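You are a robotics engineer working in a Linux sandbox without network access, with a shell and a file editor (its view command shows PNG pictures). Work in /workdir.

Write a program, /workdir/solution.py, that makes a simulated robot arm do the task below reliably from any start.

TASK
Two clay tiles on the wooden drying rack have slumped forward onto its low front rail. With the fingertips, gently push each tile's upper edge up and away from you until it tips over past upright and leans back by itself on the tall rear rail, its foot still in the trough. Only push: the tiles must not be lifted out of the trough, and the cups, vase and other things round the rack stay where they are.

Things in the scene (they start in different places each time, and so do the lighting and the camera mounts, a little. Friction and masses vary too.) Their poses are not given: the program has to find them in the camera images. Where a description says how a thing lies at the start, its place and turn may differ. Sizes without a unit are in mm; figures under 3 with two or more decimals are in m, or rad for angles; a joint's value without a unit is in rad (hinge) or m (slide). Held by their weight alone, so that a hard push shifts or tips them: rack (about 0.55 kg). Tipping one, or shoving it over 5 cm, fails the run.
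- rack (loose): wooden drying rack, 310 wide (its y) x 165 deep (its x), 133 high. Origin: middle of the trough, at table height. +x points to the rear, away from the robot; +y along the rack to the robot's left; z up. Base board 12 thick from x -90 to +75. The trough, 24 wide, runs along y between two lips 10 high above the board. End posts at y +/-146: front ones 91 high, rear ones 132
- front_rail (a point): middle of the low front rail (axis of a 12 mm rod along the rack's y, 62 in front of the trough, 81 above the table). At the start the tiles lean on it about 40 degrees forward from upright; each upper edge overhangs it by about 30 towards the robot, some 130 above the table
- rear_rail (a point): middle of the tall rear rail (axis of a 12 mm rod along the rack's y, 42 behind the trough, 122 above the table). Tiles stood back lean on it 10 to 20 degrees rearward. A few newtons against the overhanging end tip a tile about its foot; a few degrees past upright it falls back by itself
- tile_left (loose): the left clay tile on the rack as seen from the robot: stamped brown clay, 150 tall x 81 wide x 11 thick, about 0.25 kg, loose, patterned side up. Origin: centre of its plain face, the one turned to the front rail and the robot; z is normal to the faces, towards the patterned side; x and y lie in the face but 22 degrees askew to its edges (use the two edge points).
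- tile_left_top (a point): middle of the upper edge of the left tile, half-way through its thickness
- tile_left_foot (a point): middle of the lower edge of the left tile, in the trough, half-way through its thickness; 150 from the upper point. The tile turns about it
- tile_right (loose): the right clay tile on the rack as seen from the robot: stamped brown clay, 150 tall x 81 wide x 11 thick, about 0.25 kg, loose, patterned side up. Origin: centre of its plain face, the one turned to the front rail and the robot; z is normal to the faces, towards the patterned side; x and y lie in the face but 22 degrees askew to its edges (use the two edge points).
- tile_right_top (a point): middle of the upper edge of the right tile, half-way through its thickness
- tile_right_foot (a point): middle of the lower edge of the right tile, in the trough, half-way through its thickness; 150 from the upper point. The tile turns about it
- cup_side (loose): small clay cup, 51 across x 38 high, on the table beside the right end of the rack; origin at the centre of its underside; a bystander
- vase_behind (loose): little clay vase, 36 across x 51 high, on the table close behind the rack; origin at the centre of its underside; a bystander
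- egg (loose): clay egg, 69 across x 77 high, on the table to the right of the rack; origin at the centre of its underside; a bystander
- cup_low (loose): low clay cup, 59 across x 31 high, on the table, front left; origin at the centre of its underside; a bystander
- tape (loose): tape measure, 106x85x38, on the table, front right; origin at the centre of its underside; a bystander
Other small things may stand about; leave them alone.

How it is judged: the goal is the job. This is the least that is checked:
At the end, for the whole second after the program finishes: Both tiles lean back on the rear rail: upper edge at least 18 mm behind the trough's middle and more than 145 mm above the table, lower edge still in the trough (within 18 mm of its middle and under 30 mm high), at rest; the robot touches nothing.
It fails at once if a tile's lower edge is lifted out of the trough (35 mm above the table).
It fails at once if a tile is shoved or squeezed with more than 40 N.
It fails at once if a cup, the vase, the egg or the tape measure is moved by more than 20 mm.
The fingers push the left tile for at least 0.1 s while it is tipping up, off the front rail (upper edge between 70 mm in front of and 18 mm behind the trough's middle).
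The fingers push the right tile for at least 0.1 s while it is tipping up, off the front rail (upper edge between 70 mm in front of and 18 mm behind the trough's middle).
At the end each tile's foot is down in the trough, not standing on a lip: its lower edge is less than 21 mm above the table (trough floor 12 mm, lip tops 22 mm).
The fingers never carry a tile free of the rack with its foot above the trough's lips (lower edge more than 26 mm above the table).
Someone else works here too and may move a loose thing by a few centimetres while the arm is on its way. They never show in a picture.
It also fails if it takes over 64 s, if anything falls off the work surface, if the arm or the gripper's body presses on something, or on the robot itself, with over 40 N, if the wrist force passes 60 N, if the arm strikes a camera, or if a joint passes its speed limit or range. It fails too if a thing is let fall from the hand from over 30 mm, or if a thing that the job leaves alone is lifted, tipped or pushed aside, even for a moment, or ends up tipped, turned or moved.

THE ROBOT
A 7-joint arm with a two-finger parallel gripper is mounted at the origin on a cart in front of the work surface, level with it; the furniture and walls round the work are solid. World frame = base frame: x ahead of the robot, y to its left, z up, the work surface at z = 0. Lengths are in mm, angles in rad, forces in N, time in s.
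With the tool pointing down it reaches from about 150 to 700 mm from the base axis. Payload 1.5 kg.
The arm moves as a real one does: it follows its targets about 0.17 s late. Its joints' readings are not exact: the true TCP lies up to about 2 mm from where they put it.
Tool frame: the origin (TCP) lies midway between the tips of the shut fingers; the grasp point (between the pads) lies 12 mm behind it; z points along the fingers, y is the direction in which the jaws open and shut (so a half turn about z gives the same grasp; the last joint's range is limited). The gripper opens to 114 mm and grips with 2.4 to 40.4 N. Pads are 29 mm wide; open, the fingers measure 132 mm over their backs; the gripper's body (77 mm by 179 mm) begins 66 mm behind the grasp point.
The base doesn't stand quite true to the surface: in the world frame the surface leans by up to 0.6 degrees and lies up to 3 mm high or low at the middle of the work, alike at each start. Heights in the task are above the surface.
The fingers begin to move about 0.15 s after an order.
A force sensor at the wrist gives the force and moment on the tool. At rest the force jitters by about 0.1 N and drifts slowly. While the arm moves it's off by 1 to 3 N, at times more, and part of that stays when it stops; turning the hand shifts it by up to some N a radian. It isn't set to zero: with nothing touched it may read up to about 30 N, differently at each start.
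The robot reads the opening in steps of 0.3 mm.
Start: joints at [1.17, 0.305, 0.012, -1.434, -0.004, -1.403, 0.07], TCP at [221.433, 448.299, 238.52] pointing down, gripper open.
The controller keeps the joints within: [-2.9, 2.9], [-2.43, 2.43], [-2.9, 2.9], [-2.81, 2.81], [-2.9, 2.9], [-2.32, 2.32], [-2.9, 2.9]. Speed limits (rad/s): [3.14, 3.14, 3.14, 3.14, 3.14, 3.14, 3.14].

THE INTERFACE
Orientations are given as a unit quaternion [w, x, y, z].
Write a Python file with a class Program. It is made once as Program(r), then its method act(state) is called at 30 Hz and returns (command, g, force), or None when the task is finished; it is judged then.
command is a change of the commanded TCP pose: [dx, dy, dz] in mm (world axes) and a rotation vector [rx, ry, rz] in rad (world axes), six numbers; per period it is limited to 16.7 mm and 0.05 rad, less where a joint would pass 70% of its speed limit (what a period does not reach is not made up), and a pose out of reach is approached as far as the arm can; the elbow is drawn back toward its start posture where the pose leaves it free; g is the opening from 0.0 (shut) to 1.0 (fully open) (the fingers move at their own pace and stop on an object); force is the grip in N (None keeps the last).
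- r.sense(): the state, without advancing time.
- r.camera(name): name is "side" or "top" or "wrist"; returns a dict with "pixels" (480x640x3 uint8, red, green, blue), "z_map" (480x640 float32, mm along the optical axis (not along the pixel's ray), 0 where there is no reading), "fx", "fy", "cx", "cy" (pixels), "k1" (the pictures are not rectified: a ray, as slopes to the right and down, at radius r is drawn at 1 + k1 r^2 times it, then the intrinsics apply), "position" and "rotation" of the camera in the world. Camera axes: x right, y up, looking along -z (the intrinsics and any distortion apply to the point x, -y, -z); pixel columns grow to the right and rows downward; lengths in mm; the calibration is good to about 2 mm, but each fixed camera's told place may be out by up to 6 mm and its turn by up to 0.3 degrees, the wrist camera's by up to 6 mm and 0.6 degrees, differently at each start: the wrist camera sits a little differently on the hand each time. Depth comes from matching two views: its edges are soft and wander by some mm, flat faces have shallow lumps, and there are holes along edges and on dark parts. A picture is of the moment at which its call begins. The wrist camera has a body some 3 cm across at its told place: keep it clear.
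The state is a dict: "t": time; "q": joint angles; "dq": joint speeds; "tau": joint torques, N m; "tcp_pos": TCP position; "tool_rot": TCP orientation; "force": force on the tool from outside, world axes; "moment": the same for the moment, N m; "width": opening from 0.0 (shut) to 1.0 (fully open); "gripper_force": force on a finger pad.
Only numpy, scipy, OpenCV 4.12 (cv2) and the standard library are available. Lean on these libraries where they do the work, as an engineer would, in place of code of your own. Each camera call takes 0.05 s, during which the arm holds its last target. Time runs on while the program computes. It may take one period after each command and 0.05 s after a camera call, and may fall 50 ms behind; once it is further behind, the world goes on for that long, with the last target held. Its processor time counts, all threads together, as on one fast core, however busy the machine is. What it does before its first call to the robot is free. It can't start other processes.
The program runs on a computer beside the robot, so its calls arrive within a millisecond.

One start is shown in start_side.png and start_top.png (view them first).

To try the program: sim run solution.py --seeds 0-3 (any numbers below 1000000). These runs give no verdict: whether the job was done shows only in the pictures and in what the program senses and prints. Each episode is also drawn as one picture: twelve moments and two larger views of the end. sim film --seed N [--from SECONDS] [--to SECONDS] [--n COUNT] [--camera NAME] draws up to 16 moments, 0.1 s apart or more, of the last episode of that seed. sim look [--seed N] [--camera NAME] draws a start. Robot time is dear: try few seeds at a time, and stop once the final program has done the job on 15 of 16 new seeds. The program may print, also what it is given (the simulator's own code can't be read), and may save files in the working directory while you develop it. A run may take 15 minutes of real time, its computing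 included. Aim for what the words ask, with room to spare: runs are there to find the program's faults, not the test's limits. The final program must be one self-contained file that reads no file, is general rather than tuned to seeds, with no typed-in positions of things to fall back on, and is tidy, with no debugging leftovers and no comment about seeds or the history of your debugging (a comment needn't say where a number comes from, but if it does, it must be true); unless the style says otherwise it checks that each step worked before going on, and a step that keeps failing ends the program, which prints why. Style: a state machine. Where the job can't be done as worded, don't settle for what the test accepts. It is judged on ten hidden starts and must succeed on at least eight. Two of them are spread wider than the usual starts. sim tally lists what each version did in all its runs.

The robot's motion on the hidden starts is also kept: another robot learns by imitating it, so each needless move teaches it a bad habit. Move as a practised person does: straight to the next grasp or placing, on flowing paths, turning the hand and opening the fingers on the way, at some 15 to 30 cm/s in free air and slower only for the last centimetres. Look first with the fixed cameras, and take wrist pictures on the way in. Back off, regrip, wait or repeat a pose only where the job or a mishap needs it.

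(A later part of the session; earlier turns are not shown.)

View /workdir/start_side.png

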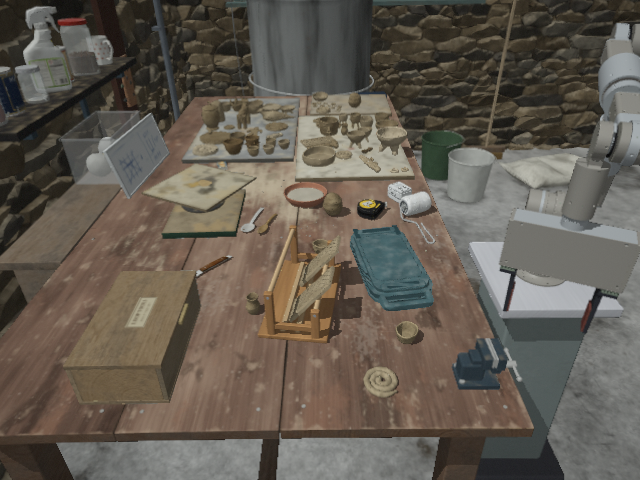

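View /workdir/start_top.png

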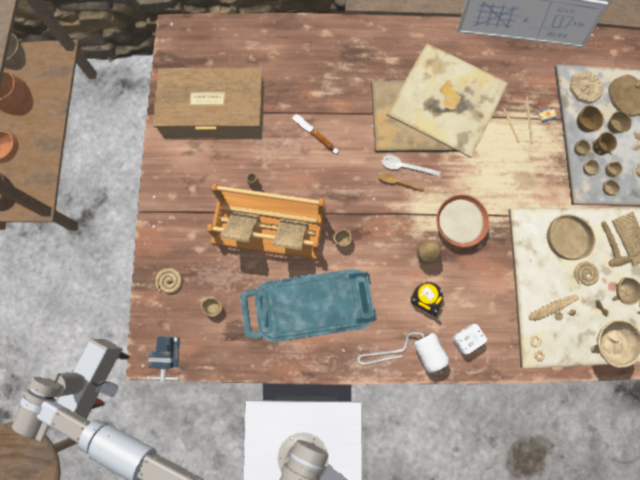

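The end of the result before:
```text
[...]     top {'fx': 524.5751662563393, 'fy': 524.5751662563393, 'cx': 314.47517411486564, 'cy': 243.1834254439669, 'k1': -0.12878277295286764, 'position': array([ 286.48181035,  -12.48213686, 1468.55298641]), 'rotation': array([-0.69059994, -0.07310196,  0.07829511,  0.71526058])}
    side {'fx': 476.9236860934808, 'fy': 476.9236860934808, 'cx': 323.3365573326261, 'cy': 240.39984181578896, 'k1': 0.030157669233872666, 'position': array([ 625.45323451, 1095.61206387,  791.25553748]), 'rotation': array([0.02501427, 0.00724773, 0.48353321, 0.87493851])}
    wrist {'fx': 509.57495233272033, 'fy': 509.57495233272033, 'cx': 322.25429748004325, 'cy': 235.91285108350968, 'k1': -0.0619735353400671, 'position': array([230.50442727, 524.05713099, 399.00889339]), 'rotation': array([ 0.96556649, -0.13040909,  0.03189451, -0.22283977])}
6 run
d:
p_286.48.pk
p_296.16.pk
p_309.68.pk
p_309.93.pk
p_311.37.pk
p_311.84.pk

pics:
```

```bash
cd /workdir; cat > lib.py <<'E'
import pickle,glob,numpy as np,cv2
from scipy.spatial.transform import Rotation as Rot
def rot(q): return Rot.from_quat([q[1],q[2],q[3],q[0]])
def cloud(c):
    v,u=np.mgrid[:480,:640]
    a=(u-c['cx'])/c['fx'];b=(v-c['cy'])/c['fy'];x,y=a,b
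    for i in range(8):
        s=1+c['k1']*(x*x+y*y);x=a/s;y=b/s
    z=c['z_map'];P=np.stack([x*z,-y*z,-z],-1)@rot(c['rotation']).as_matrix().T+c['position']
    return P,z>0
E
cat > v.py <<'E'
from lib import *
rows=[]
for f in sorted(glob.glob('d/p_*')):
    d=pickle.load(open(f,'rb'));r=[]
    for n,(u,v) in (('top',(180,140)),('side',(220,200))):
        c=d[n];P,ok=cloud(c)
        h=cv2.applyColorMap(np.clip((P[...,2]+10)*1.6,0,255).astype('u1'),cv2.COLORMAP_TURBO);h[~ok]=0
        for im in (c['pixels'][...,::-1],h): r.append(cv2.resize(im[v:v+150,u:u+180],None,fx=2.5,fy=2.5,interpolation=0))
    rows.append(np.hstack(r))
cv2.imwrite('a.png',np.vstack(rows[:3]));cv2.imwrite('b.png',np.vstack(rows[3:]))
cv2.imwrite('w.png',d['wrist']['pixels'][...,::-1])
R=rot(d['st']['tool_rot']);print(R.as_matrix(),R.inv().apply(d['wrist']['position']-d['st']['tcp_pos']),(R.inv()*rot(d['wrist']['rotation'])).as_matrix())
E
python3 v.py
```

View /workdir/a.png

View /workdir/b.png

View /workdir/w.png

```text
[[ 0.43836382  0.89876618 -0.00751718]
 [ 0.89876638 -0.43840298 -0.00467079]
 [-0.00749351 -0.00470868 -0.99996084]] [  71.84639838  -22.24770303 -165.09525329] [[-2.83754083e-04  9.65925068e-01  2.58821720e-01]
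 [ 9.99999197e-01  5.93656271e-04 -1.11920135e-03]
 [-1.23471578e-03  2.58821194e-01 -9.65924461e-01]]
```

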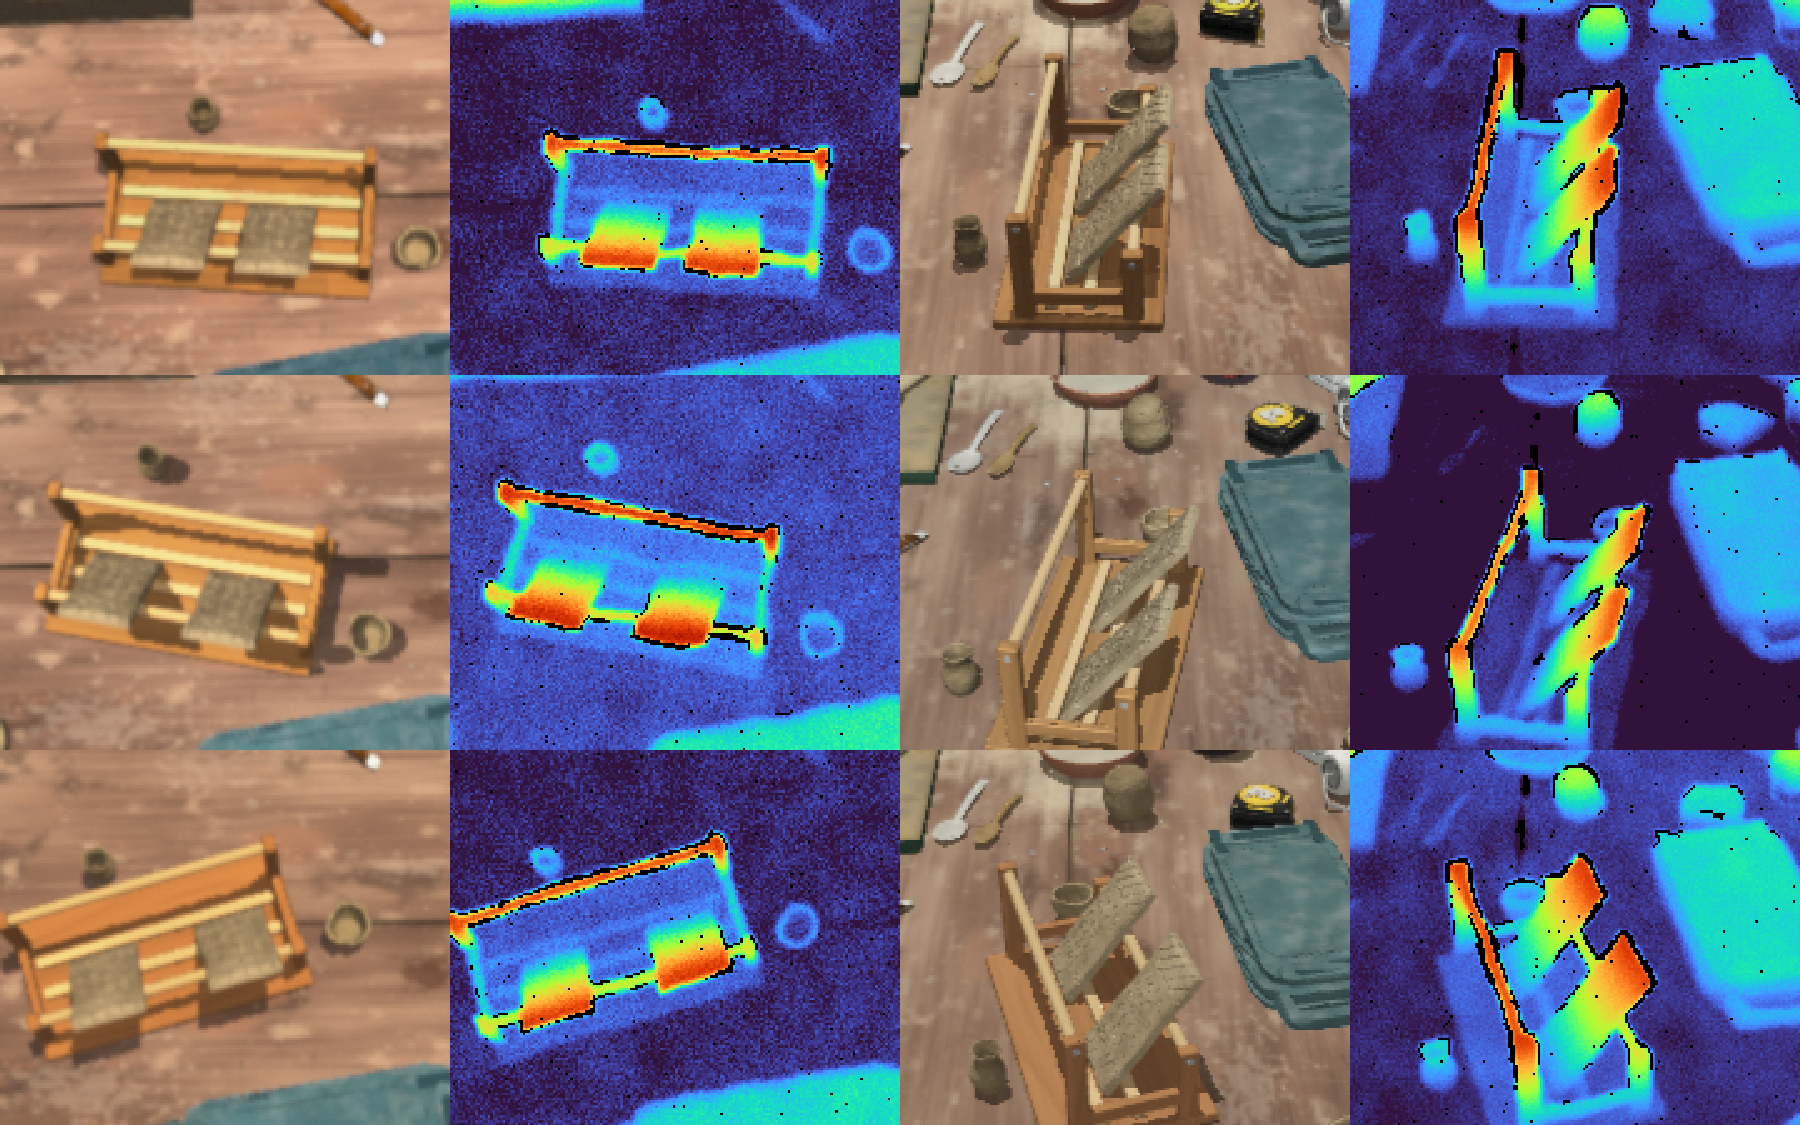

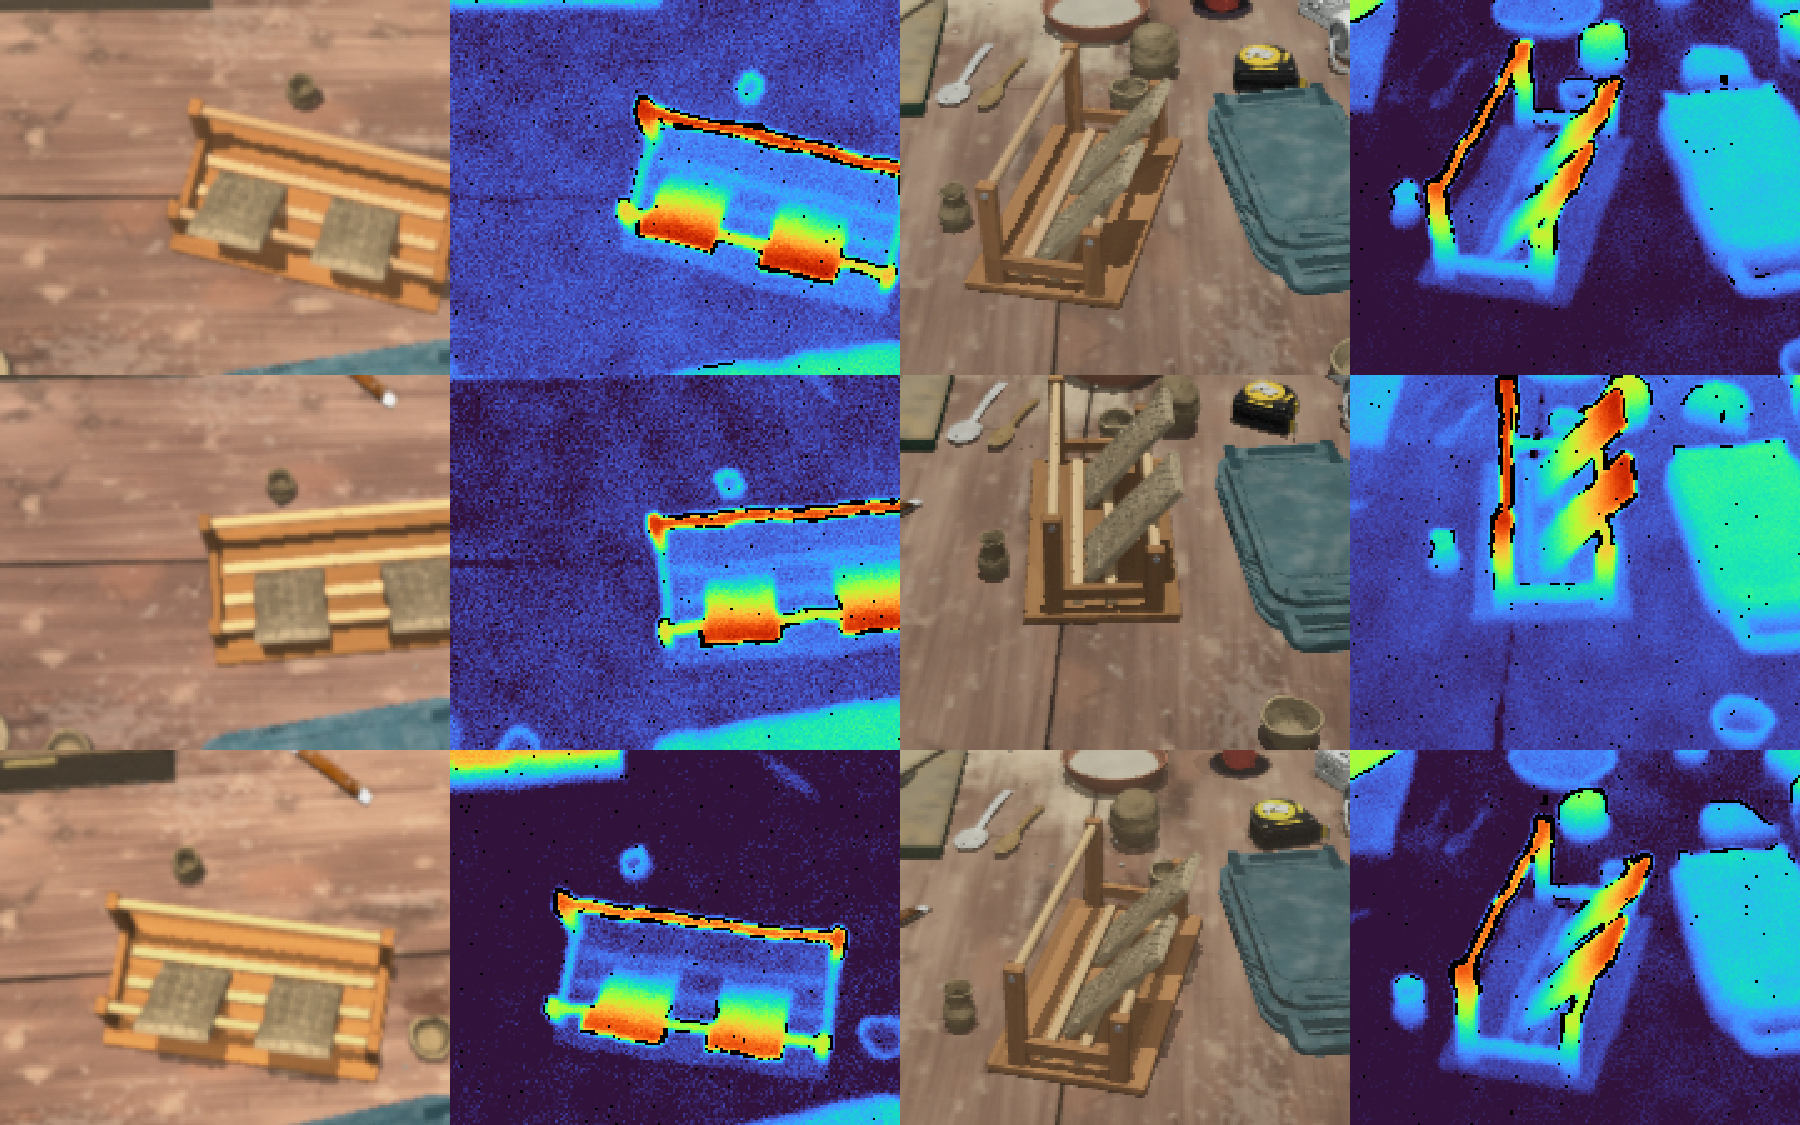

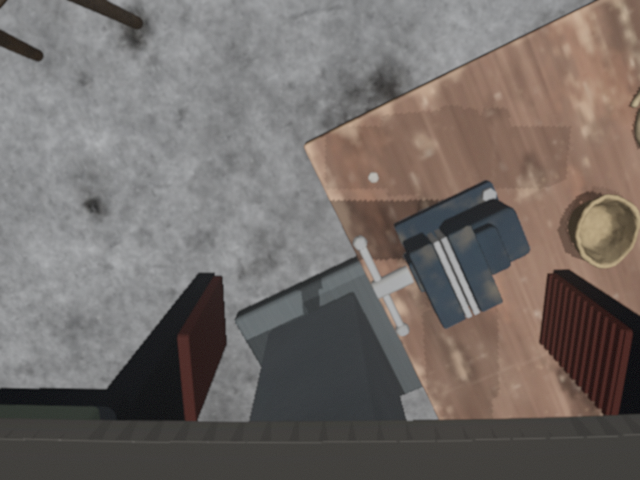

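```bash
cd /workdir; cat > per.py <<'E'
import cv2
import numpy as np
from scipy.optimize import least_squares
from scipy.spatial.transform import Rotation

FRONT_RAIL = np.array([-62.0, 81.0]); REAR_RAIL = np.array([42.0, 122.0]); RAIL_RADIUS=6.
CELL=4.
AREA=np.array([[200.,-560.],[1000.,560.]])
def rotation(q): return Rotation.from_quat(np.roll(q,-1))
def cloud(shot,step=1):
    z=shot["z_map"][::step,::step]
    v,u=np.nonzero(z>0)
    a=(u*step-shot['cx'])/shot['fx'];b=(v*step-shot['cy'])/shot['fy']
    r2=a*a+b*b;s=1
    for _ in range(5): s=1+shot['k1']*r2/s**2
    z=z[v,u]
    return np.c_[a/s*z,-b/s*z,-z]@rotation(shot['rotation']).as_matrix().T+shot['position']
def find(P):
    P=P[np.all((P[:,:2]>AREA[0])&(P[:,:2]<AREA[1]),1)&(P[:,2]>-25)&(P[:,2]<190)]
    table=np.median(P[P[:,2]<25,2])
    h=P[:,2]-table
    ij=((P[:,:2]-AREA[0])/CELL).astype(int)
    shape=((AREA[1]-AREA[0])/CELL).astype(int)
    def layer(lo,hi):
        m=np.zeros(shape,np.float32);k=ij[(h>lo)&(h<hi)];m[k[:,0],k[:,1]]=1;return m
    tall=layer(65,175)
    n=48;g=np.mgrid[-n:n+1,-n:n+1]*CELL
    best=[]
    for yaw in np.radians(np.arange(-60,61,2)):
        x=g[0]*np.cos(yaw)+g[1]*np.sin(yaw);y=-g[0]*np.sin(yaw)+g[1]*np.cos(yaw)
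        rear=(abs(x-42)<5);front=abs(x+62)<5;ins=abs(y)<152
        t=0
        for m,w in((rear&ins,.6),(front&ins,.4),((abs(x-68)<8)&ins,-.5),((abs(x-5)<10)&ins,-.5),((rear|front)&(abs(abs(y)-172)<10),-.15)): t=t+w*m/m.sum()
        s=cv2.matchTemplate(tall,t.astype('f4'),cv2.TM_CCORR)
        _,sc,_,(j,i)=cv2.minMaxLoc(s);best.append((sc,*(AREA[0]+(np.array([i,j])+n+.5)*CELL),table,yaw))
    b=max(best);return b[0],np.array(b[1:])
def local(p,P): return (P-p[:3])@Rotation.from_euler('z',p[3]).as_matrix()
if __name__=='__main__':
    import pickle,glob,time
    for f in sorted(glob.glob('d/p_*')):
        d=pickle.load(open(f,'rb'));t=time.process_time();P=cloud(d['top']);t1=time.process_time();s,p=find(P);print(s,p,t1-t,time.process_time()-t1)
E
OMP_NUM_THREADS=1 python3 per.py
sed '/^if __name__/,$d' per.py > probe2.py; cat >> probe2.py <<'E'
import pickle
class Program:
    def __init__(s,r): s.r=r;s.g=s.run()
    def act(s,st): s.st=st;return next(s.g,None)
    def run(s):
        sc,p=find(cloud(s.r.camera('top')));L=local(p,cloud(s.r.camera('top')))
        k=L[(abs(L[:,0]+80)<15)&(L[:,2]>108)&(L[:,2]<150)&(abs(L[:,1])<145)]
        y=np.percentile(k[:,1],75);print(p,y)
        Z=Rotation.from_euler('z',p[3]);R=Z*Rotation.from_euler('y',-np.radians(20))*Rotation.from_euler('x',np.pi)
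        pos=s.st['tcp_pos'].copy();rot=rotation(s.st['tool_rot']);log=[]
        W=[((-160,y+50,190),60,1),((-135,y,108),30,1),((-104,y,108),15,0),((-80,y,124),12,0),((-56,y,133),12,1),((-15,y,140),20,1),((2,y,140),15,1),((-50,y-30,175),20,1)]
        for w,n,shot in W:
            goal=Z.apply(w)+p[:3];rv=(R*rot.inv()).as_rotvec()
            u=np.linspace(0,1,n+1)
            for du in np.diff(u*u*(3-2*u)):
                yield np.r_[(goal-pos)*du,rv*du],0.,10.
            pos=goal;rot=R
            if shot:
                for i in range(9): yield np.zeros(6),0.,10.
                d={n:s.r.camera(n) for n in("wrist","top","side")};d['st']=s.st;d['p']=p;log.append(d)
                print(w,local(p,s.st['tcp_pos']).round(1),s.st['q'].round(2),s.st['force'].round(1),(R*rotation(s.st['tool_rot']).inv()).as_rotvec().round(3))
        pickle.dump(log,open('/workdir/d/w.pk','wb'))
E
sim run probe2.py --seeds 0; ls pics
```

```text
0.8232334852218628 [ 6.66000000e+02  9.40000000e+01 -2.72931905e+00 -1.04719755e-01] 0.022009097000000005 0.060823406999999996
0.8156360387802124 [ 6.7000000e+02  1.4600000e+02  4.4050244e+00 -2.0943951e-01] 0.011074368000000001 0.05971678600000002
0.8579651713371277 [ 6.58000000e+02  1.66000000e+02 -2.80212865e+00  2.79252680e-01] 0.010819738000000023 0.059005415000000005
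0.830769419670105 [ 6.78000000e+02  1.00000000e+01  4.64177306e+00 -2.44346095e-01] 0.006947075000000025 0.05940009599999996
0.8213434219360352 [ 6.62000000e+02 -3.40000000e+01  9.87995112e-01  6.98131701e-02] 0.0072000749999999725 0.05942361600000001
0.8177412748336792 [ 6.54000000e+02  5.80000000e+01 -8.60584837e+00 -2.09439510e-01] 0.009654116999999962 0.06011739699999996
seed 0: ran (10.29 s, 0.06 s of it while the program computed)
  peaks (forces smoothed over 0.04 s; joint_speed as a share of its limit): {'wrist_N': 1.66, 'joint_speed': 0.16}
  printed:
    [ 6.78000000e+02  1.00000000e+01  4.64177306e+00 -2.44346095e-01] 70.51155373735543
    (-160, np.float64(120.51155373735543), 190) [-156.7  119.7  194.1] [ 0.73  0.38 -0.34 -1.56 -0.12 -0.95  0.73] [  4.2   6.4 -12.3] [0.005 0.005 0.008]
    (-135, np.float64(70.51155373735543), 108) [-131.1   70.9  112.4] [ 0.56  0.43 -0.27 -1.72 -0.13 -0.71  0.67] [  4.3   6.4 -12.2] [0.004 0.007 0.006]
    (-56, np.float64(70.51155373735543), 133) [-52.1  69.3 137. ] [ 0.38  0.52 -0.15 -1.48 -0.13 -0.84  0.58] [  4.    6.4 -12.1] [0.005 0.006 0.007]
    (-15, np.float64(70.51155373735543), 140) [-11.2  69.9 144.1] [ 0.3   0.58 -0.1  -1.34 -0.14 -0.9   0.55] [  3.8   6.3 -12. ] [0.004 0.006 0.007]
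    (2, np.float64(70.51155373735543), 140) [  5.8  70.2 144.1] [ 0.27  0.61 -0.07 -1.29 -0.15 -0.93  0.54] [  4.1   6.6 -12.1] [0.004 0.007 0.007]
    (-50, np.float64(40.51155373735543), 175) [-45.8  40.7 178.9] [ 0.29  0.46 -0.09 -1.44 -0.15 -0.93  0.53] [  4.1   6.4 -12. ] [0.004 0.007 0.007]
seed 0 drawn, picture: /workdir/pics/film_7_0.png
1 run
film_7_0.png
```

```bash
cd /workdir; cat > v2.py <<'E'
from lib import *
import per
log=pickle.load(open('d/w.pk','rb'));r=[]
for d in log:
    c=d['wrist'];h=cv2.applyColorMap(np.clip((c['z_map']-100),0,255).astype('u1'),cv2.COLORMAP_TURBO);h[c['z_map']==0]=0
    r.append(np.hstack([cv2.resize(x,(400,300)) for x in (c['pixels'][...,::-1],h,d['top']['pixels'][130:340,180:460,::-1],d['side']['pixels'][130:340,220:500,::-1])]))
cv2.imwrite('a.png',np.vstack(r))
def plot(sets,lo,hi,s):
    im=np.full((int((hi[1]-lo[1])*s),int((hi[0]-lo[0])*s),3),255,'u1')
    for g in range(-300,300,10):
        col=(120,)*3 if g==0 else (190,)*3 if g%50==0 else (235,)*3
        cv2.line(im,(int((g-lo[0])*s),0),(int((g-lo[0])*s),2000),col);cv2.line(im,(0,int((hi[1]-g)*s)),(2000,int((hi[1]-g)*s)),col)
    for P,c in sets:
        u=((P[:,0]-lo[0])*s).astype(int);v=((hi[1]-P[:,1])*s).astype(int);k=(u>=0)&(v>=0)&(u<im.shape[1])&(v<im.shape[0]);im[v[k],u[k]]=c
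    return im
ims=[];T=[]
for d in log:
    S=[]
    for n,c in(('wrist',(0,0,255)),('top',(255,0,0)),('side',(0,140,0))):
        L=per.local(d['p'],per.cloud(d[n]));S.append((L[abs(L[:,1])<130][:,[0,2]],c))
    ims.append(plot(S,(-170,-20),(90,200),2.4))
    T.append(rot(d['st']['tool_rot']).inv().apply(per.cloud(d['wrist'])-d['st']['tcp_pos']))
a=np.vstack([np.hstack(ims[:3]),np.hstack(ims[3:])])
t=T[0][T[0][:,2]<20];t2=T[5][T[5][:,2]<10]
b=np.hstack([plot([(t[:,k],(0,0,255)),(t2[:,k],(255,0,0))],(-52,-70 if k[1]==2 else -45),(52,20 if k[1]==2 else 45),6) for k in([0,2],[1,2],[0,1])])
cv2.imwrite('b.png',np.vstack([a,b]))
E
python3 v2.py
```

View /workdir/a.png

View /workdir/b.png

View /workdir/pics/film_7_0.png

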